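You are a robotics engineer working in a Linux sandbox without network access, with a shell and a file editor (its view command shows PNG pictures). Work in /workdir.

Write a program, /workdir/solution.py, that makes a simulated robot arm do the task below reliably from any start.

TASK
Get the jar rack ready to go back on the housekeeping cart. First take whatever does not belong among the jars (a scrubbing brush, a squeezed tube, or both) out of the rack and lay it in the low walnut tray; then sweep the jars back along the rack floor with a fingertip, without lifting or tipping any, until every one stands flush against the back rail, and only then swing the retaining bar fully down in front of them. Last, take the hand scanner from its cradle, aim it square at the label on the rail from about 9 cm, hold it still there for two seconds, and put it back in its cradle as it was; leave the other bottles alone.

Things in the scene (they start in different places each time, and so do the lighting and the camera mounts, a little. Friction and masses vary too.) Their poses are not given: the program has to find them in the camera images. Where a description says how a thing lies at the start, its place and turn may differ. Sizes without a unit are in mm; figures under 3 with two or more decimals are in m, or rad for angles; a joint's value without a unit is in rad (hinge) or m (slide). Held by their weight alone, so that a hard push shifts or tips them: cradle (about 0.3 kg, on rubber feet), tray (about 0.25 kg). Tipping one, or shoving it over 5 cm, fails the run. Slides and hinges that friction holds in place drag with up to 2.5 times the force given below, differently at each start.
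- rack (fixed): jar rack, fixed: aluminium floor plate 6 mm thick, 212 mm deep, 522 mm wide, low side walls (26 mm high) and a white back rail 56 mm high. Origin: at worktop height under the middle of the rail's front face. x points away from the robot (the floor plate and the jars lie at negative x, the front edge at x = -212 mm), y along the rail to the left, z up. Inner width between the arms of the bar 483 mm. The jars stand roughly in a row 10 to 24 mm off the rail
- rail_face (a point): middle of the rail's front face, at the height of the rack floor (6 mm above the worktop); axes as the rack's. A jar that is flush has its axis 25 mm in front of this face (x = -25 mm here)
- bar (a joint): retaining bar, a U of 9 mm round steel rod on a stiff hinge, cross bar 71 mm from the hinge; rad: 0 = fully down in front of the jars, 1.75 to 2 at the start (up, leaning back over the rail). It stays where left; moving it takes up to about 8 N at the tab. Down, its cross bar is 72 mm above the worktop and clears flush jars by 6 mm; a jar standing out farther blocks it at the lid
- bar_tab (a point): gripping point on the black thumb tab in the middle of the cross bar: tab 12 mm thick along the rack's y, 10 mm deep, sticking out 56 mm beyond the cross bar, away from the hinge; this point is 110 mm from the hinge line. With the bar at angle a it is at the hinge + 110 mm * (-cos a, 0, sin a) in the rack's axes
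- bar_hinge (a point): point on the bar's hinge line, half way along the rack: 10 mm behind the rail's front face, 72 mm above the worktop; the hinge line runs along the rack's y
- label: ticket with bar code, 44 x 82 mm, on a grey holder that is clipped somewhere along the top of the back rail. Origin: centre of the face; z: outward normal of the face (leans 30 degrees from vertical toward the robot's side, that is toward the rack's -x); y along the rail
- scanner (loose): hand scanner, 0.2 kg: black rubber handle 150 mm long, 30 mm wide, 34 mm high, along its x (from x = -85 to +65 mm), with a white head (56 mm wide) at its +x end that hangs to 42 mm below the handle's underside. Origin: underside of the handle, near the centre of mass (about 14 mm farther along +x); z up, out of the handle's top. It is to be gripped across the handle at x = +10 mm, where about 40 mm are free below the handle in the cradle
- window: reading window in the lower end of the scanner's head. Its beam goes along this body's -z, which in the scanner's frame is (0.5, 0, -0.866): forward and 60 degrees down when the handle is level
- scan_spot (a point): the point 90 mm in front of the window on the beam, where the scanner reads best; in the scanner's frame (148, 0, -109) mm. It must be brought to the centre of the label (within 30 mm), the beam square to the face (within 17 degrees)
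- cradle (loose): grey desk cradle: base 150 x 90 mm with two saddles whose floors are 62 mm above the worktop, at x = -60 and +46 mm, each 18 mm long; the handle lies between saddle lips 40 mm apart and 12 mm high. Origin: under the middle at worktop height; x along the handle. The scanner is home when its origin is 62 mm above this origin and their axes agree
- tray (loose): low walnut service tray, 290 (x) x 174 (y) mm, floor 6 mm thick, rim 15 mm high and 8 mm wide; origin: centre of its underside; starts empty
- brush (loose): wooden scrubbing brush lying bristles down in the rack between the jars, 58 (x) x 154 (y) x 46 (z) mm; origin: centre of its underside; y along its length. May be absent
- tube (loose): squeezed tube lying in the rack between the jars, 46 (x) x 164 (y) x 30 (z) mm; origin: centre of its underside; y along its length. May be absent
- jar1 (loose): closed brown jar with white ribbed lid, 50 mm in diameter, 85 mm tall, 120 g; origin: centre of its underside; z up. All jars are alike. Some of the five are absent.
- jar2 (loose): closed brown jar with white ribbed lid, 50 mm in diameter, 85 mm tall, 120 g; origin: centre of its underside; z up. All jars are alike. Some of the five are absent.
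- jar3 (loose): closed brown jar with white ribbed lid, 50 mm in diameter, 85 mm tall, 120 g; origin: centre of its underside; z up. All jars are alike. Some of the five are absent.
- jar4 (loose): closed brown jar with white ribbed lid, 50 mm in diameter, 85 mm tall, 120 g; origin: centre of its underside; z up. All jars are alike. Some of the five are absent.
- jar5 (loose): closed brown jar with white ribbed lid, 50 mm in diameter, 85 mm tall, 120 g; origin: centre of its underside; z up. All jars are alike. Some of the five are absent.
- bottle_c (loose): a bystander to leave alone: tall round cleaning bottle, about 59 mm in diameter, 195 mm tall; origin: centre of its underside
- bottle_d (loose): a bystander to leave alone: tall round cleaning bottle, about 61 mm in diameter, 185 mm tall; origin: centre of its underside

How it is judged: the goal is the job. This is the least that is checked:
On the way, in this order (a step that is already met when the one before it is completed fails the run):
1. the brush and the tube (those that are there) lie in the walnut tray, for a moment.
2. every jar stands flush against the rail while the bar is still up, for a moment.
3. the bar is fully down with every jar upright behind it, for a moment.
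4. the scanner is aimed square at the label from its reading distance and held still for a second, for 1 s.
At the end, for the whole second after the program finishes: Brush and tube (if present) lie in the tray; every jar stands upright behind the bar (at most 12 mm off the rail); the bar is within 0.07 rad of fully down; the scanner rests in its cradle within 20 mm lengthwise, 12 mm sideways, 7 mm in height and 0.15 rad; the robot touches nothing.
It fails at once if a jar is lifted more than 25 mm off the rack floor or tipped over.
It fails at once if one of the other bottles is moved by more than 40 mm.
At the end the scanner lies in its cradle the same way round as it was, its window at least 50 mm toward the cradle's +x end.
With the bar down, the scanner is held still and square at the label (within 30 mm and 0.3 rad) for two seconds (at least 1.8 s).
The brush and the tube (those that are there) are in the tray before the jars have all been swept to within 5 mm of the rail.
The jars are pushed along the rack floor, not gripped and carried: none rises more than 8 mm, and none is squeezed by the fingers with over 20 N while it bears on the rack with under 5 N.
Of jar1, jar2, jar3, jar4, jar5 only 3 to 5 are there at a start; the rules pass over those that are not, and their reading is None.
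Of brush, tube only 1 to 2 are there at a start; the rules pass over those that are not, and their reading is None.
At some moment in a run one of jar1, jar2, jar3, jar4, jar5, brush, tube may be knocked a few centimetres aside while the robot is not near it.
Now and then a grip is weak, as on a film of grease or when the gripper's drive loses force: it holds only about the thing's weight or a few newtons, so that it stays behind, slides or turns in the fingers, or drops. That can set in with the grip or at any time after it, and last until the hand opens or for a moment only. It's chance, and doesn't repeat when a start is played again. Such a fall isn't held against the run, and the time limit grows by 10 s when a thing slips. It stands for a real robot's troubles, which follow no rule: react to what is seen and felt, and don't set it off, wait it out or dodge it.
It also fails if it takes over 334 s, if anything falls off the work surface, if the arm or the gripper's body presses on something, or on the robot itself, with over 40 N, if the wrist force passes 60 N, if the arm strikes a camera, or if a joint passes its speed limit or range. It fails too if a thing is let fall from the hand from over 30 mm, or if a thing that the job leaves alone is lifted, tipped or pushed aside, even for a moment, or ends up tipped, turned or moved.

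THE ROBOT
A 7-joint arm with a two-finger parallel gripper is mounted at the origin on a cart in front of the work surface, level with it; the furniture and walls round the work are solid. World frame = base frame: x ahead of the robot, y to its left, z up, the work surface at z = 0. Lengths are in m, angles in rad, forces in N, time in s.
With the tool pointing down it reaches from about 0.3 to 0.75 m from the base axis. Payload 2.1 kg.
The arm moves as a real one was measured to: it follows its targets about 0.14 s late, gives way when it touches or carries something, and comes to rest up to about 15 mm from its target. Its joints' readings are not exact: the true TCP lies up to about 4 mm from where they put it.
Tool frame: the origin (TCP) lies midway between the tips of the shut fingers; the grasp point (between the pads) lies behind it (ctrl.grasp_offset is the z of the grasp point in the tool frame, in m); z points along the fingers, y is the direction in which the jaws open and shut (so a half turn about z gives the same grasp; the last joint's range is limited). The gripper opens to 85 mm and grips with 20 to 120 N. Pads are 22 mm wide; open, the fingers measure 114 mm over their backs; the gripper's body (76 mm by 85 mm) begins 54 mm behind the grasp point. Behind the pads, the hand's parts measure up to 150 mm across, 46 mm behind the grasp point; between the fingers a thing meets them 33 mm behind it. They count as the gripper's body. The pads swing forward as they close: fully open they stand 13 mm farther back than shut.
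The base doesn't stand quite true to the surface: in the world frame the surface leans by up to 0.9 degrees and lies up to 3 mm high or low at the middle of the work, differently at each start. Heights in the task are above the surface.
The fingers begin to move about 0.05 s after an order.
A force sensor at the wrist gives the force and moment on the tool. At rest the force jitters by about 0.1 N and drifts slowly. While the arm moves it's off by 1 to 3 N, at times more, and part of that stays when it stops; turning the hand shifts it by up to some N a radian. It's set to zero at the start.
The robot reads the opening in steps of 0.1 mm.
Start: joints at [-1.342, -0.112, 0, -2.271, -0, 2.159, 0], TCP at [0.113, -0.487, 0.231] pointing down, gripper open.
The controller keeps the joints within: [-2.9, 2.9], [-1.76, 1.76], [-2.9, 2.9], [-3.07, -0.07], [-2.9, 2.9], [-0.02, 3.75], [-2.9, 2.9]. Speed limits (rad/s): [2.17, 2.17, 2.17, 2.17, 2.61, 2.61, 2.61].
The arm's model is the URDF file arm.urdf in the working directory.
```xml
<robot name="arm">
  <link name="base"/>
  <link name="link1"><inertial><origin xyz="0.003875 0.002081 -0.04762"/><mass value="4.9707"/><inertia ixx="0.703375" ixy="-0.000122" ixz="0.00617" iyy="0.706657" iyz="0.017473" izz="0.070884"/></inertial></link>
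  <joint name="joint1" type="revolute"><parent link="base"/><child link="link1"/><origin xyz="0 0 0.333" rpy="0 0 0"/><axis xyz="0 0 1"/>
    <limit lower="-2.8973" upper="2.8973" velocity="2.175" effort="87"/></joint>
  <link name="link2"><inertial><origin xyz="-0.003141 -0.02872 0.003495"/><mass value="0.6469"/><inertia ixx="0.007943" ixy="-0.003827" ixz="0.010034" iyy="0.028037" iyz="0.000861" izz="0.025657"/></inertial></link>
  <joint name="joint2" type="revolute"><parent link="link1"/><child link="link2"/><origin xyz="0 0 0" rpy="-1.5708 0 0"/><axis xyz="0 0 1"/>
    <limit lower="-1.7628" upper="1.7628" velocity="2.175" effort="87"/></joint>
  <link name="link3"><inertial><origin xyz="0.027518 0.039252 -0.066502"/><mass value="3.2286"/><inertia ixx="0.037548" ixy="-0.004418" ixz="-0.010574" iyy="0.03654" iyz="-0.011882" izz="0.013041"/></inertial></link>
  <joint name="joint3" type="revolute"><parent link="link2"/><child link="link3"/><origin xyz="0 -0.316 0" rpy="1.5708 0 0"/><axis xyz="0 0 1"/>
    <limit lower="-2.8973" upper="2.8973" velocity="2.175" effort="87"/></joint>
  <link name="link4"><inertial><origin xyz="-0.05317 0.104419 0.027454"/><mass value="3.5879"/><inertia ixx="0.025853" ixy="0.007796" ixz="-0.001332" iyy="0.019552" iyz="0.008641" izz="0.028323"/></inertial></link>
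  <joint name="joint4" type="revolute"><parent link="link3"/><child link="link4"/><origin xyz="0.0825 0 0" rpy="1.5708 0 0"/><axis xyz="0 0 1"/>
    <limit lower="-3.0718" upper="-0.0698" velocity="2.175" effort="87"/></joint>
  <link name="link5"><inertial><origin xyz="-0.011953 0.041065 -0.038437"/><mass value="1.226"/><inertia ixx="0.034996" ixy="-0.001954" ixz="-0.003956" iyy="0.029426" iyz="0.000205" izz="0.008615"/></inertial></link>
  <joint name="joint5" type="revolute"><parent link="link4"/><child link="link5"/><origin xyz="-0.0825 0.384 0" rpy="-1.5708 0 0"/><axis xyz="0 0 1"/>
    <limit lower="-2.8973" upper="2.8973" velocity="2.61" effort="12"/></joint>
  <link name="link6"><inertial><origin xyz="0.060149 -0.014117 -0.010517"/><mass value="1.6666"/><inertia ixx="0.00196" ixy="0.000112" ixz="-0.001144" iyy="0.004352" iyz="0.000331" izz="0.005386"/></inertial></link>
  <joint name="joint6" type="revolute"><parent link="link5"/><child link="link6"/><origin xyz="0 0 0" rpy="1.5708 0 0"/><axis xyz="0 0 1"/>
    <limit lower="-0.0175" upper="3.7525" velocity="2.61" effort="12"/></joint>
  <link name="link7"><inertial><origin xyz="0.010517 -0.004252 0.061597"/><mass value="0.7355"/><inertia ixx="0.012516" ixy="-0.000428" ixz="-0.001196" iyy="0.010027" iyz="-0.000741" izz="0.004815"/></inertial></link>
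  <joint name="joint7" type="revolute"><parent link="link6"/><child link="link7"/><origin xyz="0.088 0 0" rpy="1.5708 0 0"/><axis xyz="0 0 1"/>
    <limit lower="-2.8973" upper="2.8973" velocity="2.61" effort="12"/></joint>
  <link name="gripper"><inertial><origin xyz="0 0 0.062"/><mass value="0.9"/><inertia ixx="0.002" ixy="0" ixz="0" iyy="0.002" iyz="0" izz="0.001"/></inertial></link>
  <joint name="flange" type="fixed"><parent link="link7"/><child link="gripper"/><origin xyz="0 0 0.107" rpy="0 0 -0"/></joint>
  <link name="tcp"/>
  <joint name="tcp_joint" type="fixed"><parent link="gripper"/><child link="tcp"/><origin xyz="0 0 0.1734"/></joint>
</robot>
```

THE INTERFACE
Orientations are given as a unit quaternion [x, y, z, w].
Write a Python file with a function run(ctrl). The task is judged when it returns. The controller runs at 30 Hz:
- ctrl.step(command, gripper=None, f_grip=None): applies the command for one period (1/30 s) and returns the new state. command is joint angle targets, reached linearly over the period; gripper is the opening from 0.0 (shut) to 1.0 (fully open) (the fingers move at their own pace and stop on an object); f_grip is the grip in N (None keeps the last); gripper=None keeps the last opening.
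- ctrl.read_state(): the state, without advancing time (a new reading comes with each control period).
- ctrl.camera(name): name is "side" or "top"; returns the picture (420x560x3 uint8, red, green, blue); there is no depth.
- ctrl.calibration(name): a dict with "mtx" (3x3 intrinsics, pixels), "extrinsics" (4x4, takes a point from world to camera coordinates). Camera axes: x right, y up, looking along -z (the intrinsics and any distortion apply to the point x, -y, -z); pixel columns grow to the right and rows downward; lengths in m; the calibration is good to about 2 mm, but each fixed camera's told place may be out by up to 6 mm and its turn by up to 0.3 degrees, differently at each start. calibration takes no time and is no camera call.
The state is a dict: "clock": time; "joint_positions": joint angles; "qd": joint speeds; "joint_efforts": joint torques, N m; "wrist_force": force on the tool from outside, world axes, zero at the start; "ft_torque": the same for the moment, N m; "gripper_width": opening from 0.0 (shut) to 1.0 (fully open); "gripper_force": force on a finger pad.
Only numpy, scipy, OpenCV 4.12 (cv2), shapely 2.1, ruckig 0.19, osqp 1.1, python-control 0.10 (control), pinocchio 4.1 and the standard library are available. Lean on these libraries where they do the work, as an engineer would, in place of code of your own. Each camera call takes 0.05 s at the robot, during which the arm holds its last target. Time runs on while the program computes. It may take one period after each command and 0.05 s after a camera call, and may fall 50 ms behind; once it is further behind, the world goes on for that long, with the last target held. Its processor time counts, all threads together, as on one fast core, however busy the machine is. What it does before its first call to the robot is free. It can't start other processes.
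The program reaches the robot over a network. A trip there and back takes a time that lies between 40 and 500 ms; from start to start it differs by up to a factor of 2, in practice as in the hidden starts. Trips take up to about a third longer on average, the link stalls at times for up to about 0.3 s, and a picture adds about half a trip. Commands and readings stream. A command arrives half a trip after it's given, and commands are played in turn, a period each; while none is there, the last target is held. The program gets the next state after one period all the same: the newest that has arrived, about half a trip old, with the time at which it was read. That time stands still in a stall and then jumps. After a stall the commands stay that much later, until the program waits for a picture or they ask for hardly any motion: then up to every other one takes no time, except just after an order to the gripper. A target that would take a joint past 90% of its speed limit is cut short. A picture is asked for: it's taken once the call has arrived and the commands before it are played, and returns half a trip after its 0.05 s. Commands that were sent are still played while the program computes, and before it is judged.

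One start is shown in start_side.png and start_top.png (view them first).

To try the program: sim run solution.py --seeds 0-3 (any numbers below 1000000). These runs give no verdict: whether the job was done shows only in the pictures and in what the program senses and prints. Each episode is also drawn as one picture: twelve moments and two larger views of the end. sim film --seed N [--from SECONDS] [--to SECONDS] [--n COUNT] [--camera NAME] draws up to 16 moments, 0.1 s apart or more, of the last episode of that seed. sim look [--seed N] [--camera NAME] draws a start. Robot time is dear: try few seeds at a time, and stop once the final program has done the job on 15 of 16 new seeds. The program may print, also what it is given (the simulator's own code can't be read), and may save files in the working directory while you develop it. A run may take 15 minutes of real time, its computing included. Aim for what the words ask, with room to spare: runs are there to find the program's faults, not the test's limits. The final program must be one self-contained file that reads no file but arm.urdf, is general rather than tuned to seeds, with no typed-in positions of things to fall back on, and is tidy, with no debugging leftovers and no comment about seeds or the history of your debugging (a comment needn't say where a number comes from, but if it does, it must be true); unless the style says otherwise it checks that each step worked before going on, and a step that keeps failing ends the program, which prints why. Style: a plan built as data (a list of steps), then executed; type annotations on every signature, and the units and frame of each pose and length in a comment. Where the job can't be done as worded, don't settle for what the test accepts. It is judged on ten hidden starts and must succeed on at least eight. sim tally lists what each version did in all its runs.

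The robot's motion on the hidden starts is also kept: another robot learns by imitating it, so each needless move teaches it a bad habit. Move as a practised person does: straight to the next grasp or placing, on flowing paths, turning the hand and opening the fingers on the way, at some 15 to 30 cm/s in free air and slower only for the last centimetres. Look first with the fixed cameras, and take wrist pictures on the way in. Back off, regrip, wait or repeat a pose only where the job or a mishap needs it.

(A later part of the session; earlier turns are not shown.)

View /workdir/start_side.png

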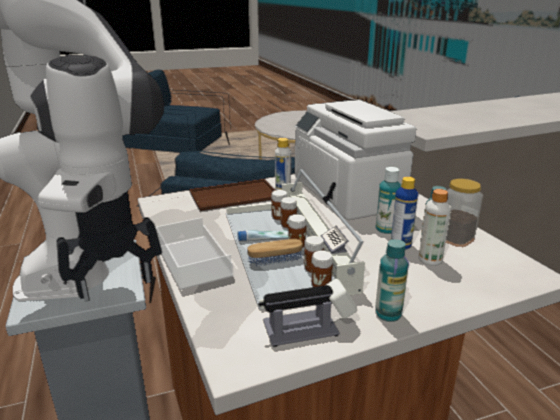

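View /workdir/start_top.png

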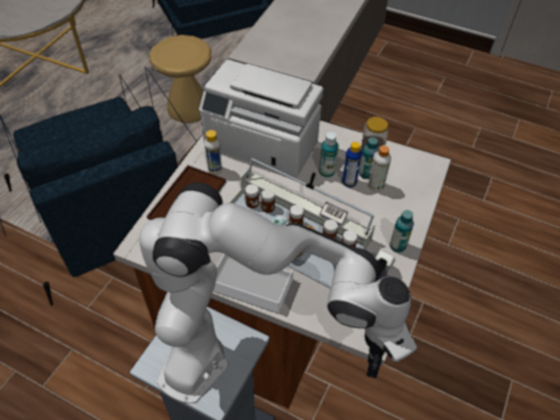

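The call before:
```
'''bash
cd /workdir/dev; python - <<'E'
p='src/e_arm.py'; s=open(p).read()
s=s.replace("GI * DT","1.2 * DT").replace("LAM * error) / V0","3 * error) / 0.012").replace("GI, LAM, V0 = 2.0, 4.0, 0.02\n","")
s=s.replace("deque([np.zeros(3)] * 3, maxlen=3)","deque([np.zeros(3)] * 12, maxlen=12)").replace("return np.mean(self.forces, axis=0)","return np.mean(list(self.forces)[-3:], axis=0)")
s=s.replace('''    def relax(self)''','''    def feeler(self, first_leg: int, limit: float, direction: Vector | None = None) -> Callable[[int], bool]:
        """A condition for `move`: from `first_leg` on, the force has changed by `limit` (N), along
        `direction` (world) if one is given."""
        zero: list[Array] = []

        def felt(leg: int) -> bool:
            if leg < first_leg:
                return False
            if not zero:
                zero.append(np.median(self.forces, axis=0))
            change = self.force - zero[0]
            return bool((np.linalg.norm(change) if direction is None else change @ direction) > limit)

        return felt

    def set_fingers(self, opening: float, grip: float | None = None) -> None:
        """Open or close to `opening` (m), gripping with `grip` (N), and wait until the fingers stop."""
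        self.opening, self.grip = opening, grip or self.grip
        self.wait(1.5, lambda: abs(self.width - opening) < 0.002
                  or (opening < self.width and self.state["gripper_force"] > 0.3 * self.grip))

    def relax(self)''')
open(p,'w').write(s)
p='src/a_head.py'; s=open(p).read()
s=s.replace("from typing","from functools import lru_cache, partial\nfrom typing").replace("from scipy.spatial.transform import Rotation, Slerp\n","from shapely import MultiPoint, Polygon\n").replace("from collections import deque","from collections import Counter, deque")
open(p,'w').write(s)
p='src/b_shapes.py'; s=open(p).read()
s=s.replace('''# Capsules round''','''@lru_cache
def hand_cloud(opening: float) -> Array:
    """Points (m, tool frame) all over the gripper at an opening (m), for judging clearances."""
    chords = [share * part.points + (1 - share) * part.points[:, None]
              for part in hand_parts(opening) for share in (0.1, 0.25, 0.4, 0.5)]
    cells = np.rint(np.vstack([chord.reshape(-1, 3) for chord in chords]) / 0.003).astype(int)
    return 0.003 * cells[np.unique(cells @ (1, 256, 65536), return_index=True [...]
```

```text
0 0.93 rack 0.81 0.55|bar 0.74|label 0.47|brush 0.77|jar 0.71|jar 0.69|jar 0.60|jar 0.57|jar 0.55|tube 0.66|tray 0.40|scanner 0.81
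     rack(647,-46,-0.09) brush(-127,66,-0.00) tube(-124,-63,0.01) tray(453,401,-0.05) cradle(428,-370,-0.10) jars (-47,-199) (-37,-131) (-36,1) (-88,137) (-41,202) label[ 21. 138.  81.] bar 1.93
1 0.97 rack 0.58 0.60|rack 0.47 0.30|bar 0.61|label 0.44|brush 0.82|jar 0.75|jar 0.71|jar 0.58|jar 0.51|jar 0.23|jar 0.23|jar 0.26|jar 0.24|tube 0.30|tray 0.41|scanner 0.89
     rack(654,-12,0.06) brush(-126,66,0.03) tray(410,366,-0.04) cradle(337,-377,0.06) jars (-91,-109) (-45,-44) (-48,132) (-70,217) label[  17. -120.   81.] bar 1.95
2 0.88 rack 0.84 0.51|bar 0.82|label 0.48|brush 0.69|jar 0.72|jar 0.63|jar 0.61|jar 0.44|jar 0.24|jar 0.24|jar 0.21|jar 0.22|tube 0.25|tray 0.52|scanner 0.89
     rack(632,-116,0.02) brush(-126,-66,-0.03) tray(423,312,0.04) cradle(323,-292,0.03) jars (-74,-189) (-40,-128) (-37,3) (-53,111) label[ 17. 146.  81.] bar 1.88
3 0.87 rack 0.74 0.60|bar 0.87|label 0.38|brush 0.71|jar 0.58|jar 0.59|jar 0.53|jar 0.53|jar 0.24|jar 0.22|jar 0.23|jar 0.25|tube 0.64|tray 0.32|scanner 0.80
     rack(647,22,0.02) brush(-127,61,0.01) tube(-125,-68,-0.03) tray(450,413,0.13) cradle(412,-401,-0.03) jars (-44,-209) (-43,1) (-48,126) (-41,196) label[ 17. 156.  81.] bar 1.93
4 0.85 rack 0.84 0.52|bar 0.87|label 0.69|brush 0.81|jar 0.73|jar 0.78|jar 0.66|jar 0.63|jar 0.24|jar 0.23|jar 0.20|tube 0.69|tray 0.41|scanner 0.77
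     rack(663,-6,0.08) brush(-129,66,-0.06) tube(-123,-61,-0.02) tray(457,403,-0.03) cradle(358,-304,0.08) jars (-48,-131) (-45,0) (-41,129) (-48,192) label[  17. -145.   81.] bar 1.89
5 0.82 rack 0.76 0.71|bar 0.71|label 0.47|brush 0.73|jar 0.68|jar 0.61|jar 0.60|jar 0.46|jar 0.26|jar 0.23|jar 0.23|jar 0.20|tube 0.53|tray 0.35|scanner 0.78
     rack(638,-62,-0.03) brush(-130,63,0.01) tube(-122,-65,-0.11) tray(355,367,-0.01) cradle(443,-397,-0.01) jars (-61,-209) (-60,-128) (-40,3) (-74,173) label[ 21. 147.  81.] bar 1.79
6 0.8 rack 0.75 0.66|bar 0.69|label 0.40|brush 0.77|jar 0.70|jar 0.64|jar 0.58|jar 0.48|jar 0.32|jar 0.28|jar 0.24|jar 0.23|tube 0.64|tray 0.41|scanner 0.91
     rack(623,-24,-0.02) brush(-126,67,-0.01) tube(-124,-64,0.00) tray(417,364,0.03) cradle(377,-438,0.06) jars (-66,-181) (-48,-2) (-86,146) (-38,194) label[17. 43. 81.] bar 1.83
7 0.81 rack 0.67 0.65|bar 0.68|label 0.58|brush 0.72|jar 0.73|jar 0.58|jar 0.57|jar 0.21|tube 0.19|tray 0.33|scanner 0.79
     rack(660,18,-0.05) brush(-128,-67,0.04) tray(450,421,0.10) cradle(472,-387,0.02) jars (-35,4) (-46,127) (-48,195) label[ 17. 127.  81.] bar 1.94
8 0.83 rack 0.70 0.63|bar 0.60|label 0.36|brush 0.75|jar 0.69|jar 0.53|jar 0.46|jar 0.25|jar 0.23|tube 0.59|tray 0.56|scanner 0.68
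     rack(651,-47,0.05) brush(-127,-67,0.01) tube(-121,65,-0.01) tray(487,343,-0.01) cradle(481,-404,-0.06) jars (-84,-183) (-46,-132) (-45,-0) label[ 17. -41.  81.] bar 1.85
9 0.8 rack 0.68 0.60|bar 0.83|label 0.33|brush 0.12|jar 0.71|jar 0.71|jar 0.67|jar 0.60|jar 0.20|tube 0.67|tray 0.41|scanner 0.65
     rack(646,-22,0.05) tube(-126,65,-0.10) tray(453,397,-0.08) cradle(423,-370,-0.07) jars (-93,-185) (-58,-84) (-48,3) (-68,129) label[ 21. 139.  81.] bar 1.97
10 0.8 rack 0.73 0.56|bar 0.74|label 0.42|brush 0.81|jar 0.75|jar 0.78|jar 0.69|jar 0.45|tube 0.71|tray 0.41|scanner 0.56
     rack(677,-68,0.01) brush(-128,65,0.05) tube(-126,-65,-0.01) tray(450,409,-0.07) cradle(483,-407,-0.08) jars (-72,-188) (-42,-130) (-40,-3) (-75,185) label[ 21. -60.  81.] bar 1.86
11 0.85 rack 0.86 0.50|bar 0.86|label 0.37|brush 0.75|jar 0.75|jar 0.65|jar 0.71|jar 0.64|jar 0.52|tube 0.65|tray 0.41|scanner 0.59
     rack(660,-46,0.08) brush(-124,-62,0.03) tube(-125,65,-0.00) tray(496,340,-0.03) cradle(377,-399,0.10) jars (-54,-205) (-36,-130) (-35,4) (-44,130) (-56,209) label[19. 99. 81.] bar 1.77
12 0.86 rack 0.62 0.62|bar 0.70|label 0.61|brush 0.69|jar 0.72|jar 0.64|jar 0.62|jar 0.60|jar 0.45|tube 0.27|tray 0.38|scanner 0.90
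     rack(636,19,-0.05) brush(-129,65,0.08) tray(454,386,0.05) cradle(418,-382,0.01) jars (-36,-190) (-68,-132) (-65,-12) (-39,132) (-102,171) label[ 21. -93.  81.] bar 1.76
13 0.83 rack 0.84 0.52|bar 0.85|label 0.39|brush 0.85|jar 0.70|jar 0.68|jar 0.55|tube 0.67|tray 0.37|scanner 0.92
     rack(676,14,-0.04) brush(-125,63,-0.05) tube(-122,-64,0.00) tray(464,406,-0.06) cradle(471,-387,0.01) jars (-37,-190) (-48,-129) (-42,-4) label[ 21. 149.  81.] bar 1.75
14 0.87 rack 0.85 0.57|bar 0.84|label 0.61|brush 0.72|jar 0.76|jar 0.65|jar 0.58|jar 0.55|jar 0.53|tube 0.64|tray 0.41|scanner 0.95
     rack(659,4,0.07) brush(-126,-64,0.08) tube(-126,64,0.00) tray(357,372,0.05) cradle(434,-378,0.05) jars (-54,-199) (-41,-127) (-47,-0) (-81,130) (-65,210) label[17. 13. 81.] bar 1.91
15 0.83 rack 0.61 0.58|bar 0.54|label 0.47|brush 0.69|jar 0.60|jar 0.53|jar 0.40|jar 0.27|jar 0.24|jar 0.23|jar 0.27|tube 0.61|tray 0.40|scanner 0.84
     rack(642,-46,-0.08) brush(-130,62,-0.00) tube(-126,-67,-0.07) tray(437,399,-0.06) cradle(468,-389,0.08) jars (-49,-193) (-42,-125) (-45,171) label[  17. -123.   80.] bar 1.83
16 0.89 rack 0.73 0.67|bar 0.69|label 0.57|brush 0.11|jar 0.81|jar 0.66|jar 0.67|jar 0.24|jar 0.28|jar 0.21|tube 0.67|tray 0.40|scanner 0.91
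     rack(631,-8,-0.02) tube(-122,67,-0.03) tray(435,406,0.04) cradle(377,-341,-0.10) jars (-66,-144) (-35,127) (-64,188) label[  17. -166.   81.] bar 1.94
17 0.83 rack 0.80 0.71|bar 0.82|label 0.47|brush 0.75|jar 0.70|jar 0.65|jar 0.62|jar 0.25|tube 0.28|tray 0.53|scanner 0.84
     rack(660,-27,-0.02) brush(-124,-64,0.04) tray(465,383,0.05) cradle(373,-440,-0.03) jars (-61,-205) (-60,20) (-79,130) label[ 17. -40.  81.] bar 1.88
18 0.83 rack 0.82 0.67|bar 0.75|label 0.45|brush 0.73|jar 0.72|jar 0.61|jar 0.61|jar 0.52|jar 0.48|tube 0.26|tray 0.36|scanner 0.87
     rack(665,-25,0.00) brush(-130,-66,0.09) tray(357,373,0.02) cradle(436,-361,-0.09) jars (-84,-183) (-41,-125) (-94,14) (-61,122) (-73,205) label[17. 83. 81.] bar 1.76
19 0.84 rack 0.82 0.65|bar 0.65|label 0.56|brush 0.15|jar 0.67|jar 0.71|jar 0.59|jar 0.23|jar 0.24|jar 0.22|jar 0.22|tube 0.60|tray 0.33|scanner 0.81
     rack(646,18,-0.07) tube(-126,-60,-0.06) tray(487,395,-0.01) cradle(349,-295,-0.11) jars (-75,-163) (-59,80) (-109,185) label[21. 73. 81.] bar 1.86
20 0.85 rack 0.65 0.56|bar 0.73|label 0.52|brush 0.76|jar 0.79|jar 0.71|jar 0.60|jar 0.30|jar 0.31|jar 0.22|jar 0.24|jar 0.23|tube 0.34|tray 0.37|scanner 0.89
     rack(663,10,0.01) brush(-126,64,0.05) tray(467,392,-0.03) cradle(396,-423,-0.08) jars (-76,-149) (-73,-21) (-49,210) label[  21. -148.   81.] bar 1.97
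21 0.84 rack 0.79 0.58|bar 0.85|label 0.36|brush 0.89|jar 0.73|jar 0.72|jar 0.65|jar 0.24|jar 0.21|tube 0.22|tray 0.42|scanner 0.91
     rack(672,4,-0.08) brush(-129,61,-0.02) tray(499,410,-0.03) cradle(490,-401,-0.13) jars (-35,-194) (-46,-5) (-45,191) label[ 21. 160.  81.] bar 1.79
22 0.86 rack 0.65 0.57|bar 0.77|label 0.59|brush 0.78|jar 0.71|jar 0.72|jar 0.57|jar 0.56|tube 0.65|tray 0.41|scanner 0.62
     rack(649,-36,0.02) brush(-127,-67,0.06) tube(-122,63,-0.12) tray(434,412,0.02) cradle(486,-384,-0.07) jars (-54,-161) (-43,-5) (-45,124) (-40,191) label[ 17. 162.  81.] bar 1.96
23 0.87 rack 0.76 0.41|bar 0.92|label 0.24|brush 0.12|jar 0.90|jar 0.85|jar 0.83|jar 0.72|jar 0.57|tube 0.65|tray 0.40|scanner 0.93
     rack(663,2,-0.07) tube(-119,-63,-0.02) tray(439,410,0.05) cradle(481,-386,-0.10) jars (-37,-193) (-47,-129) (-40,1) (-47,128) (-34,188) label[17. 95. 81.] bar 1.82
```

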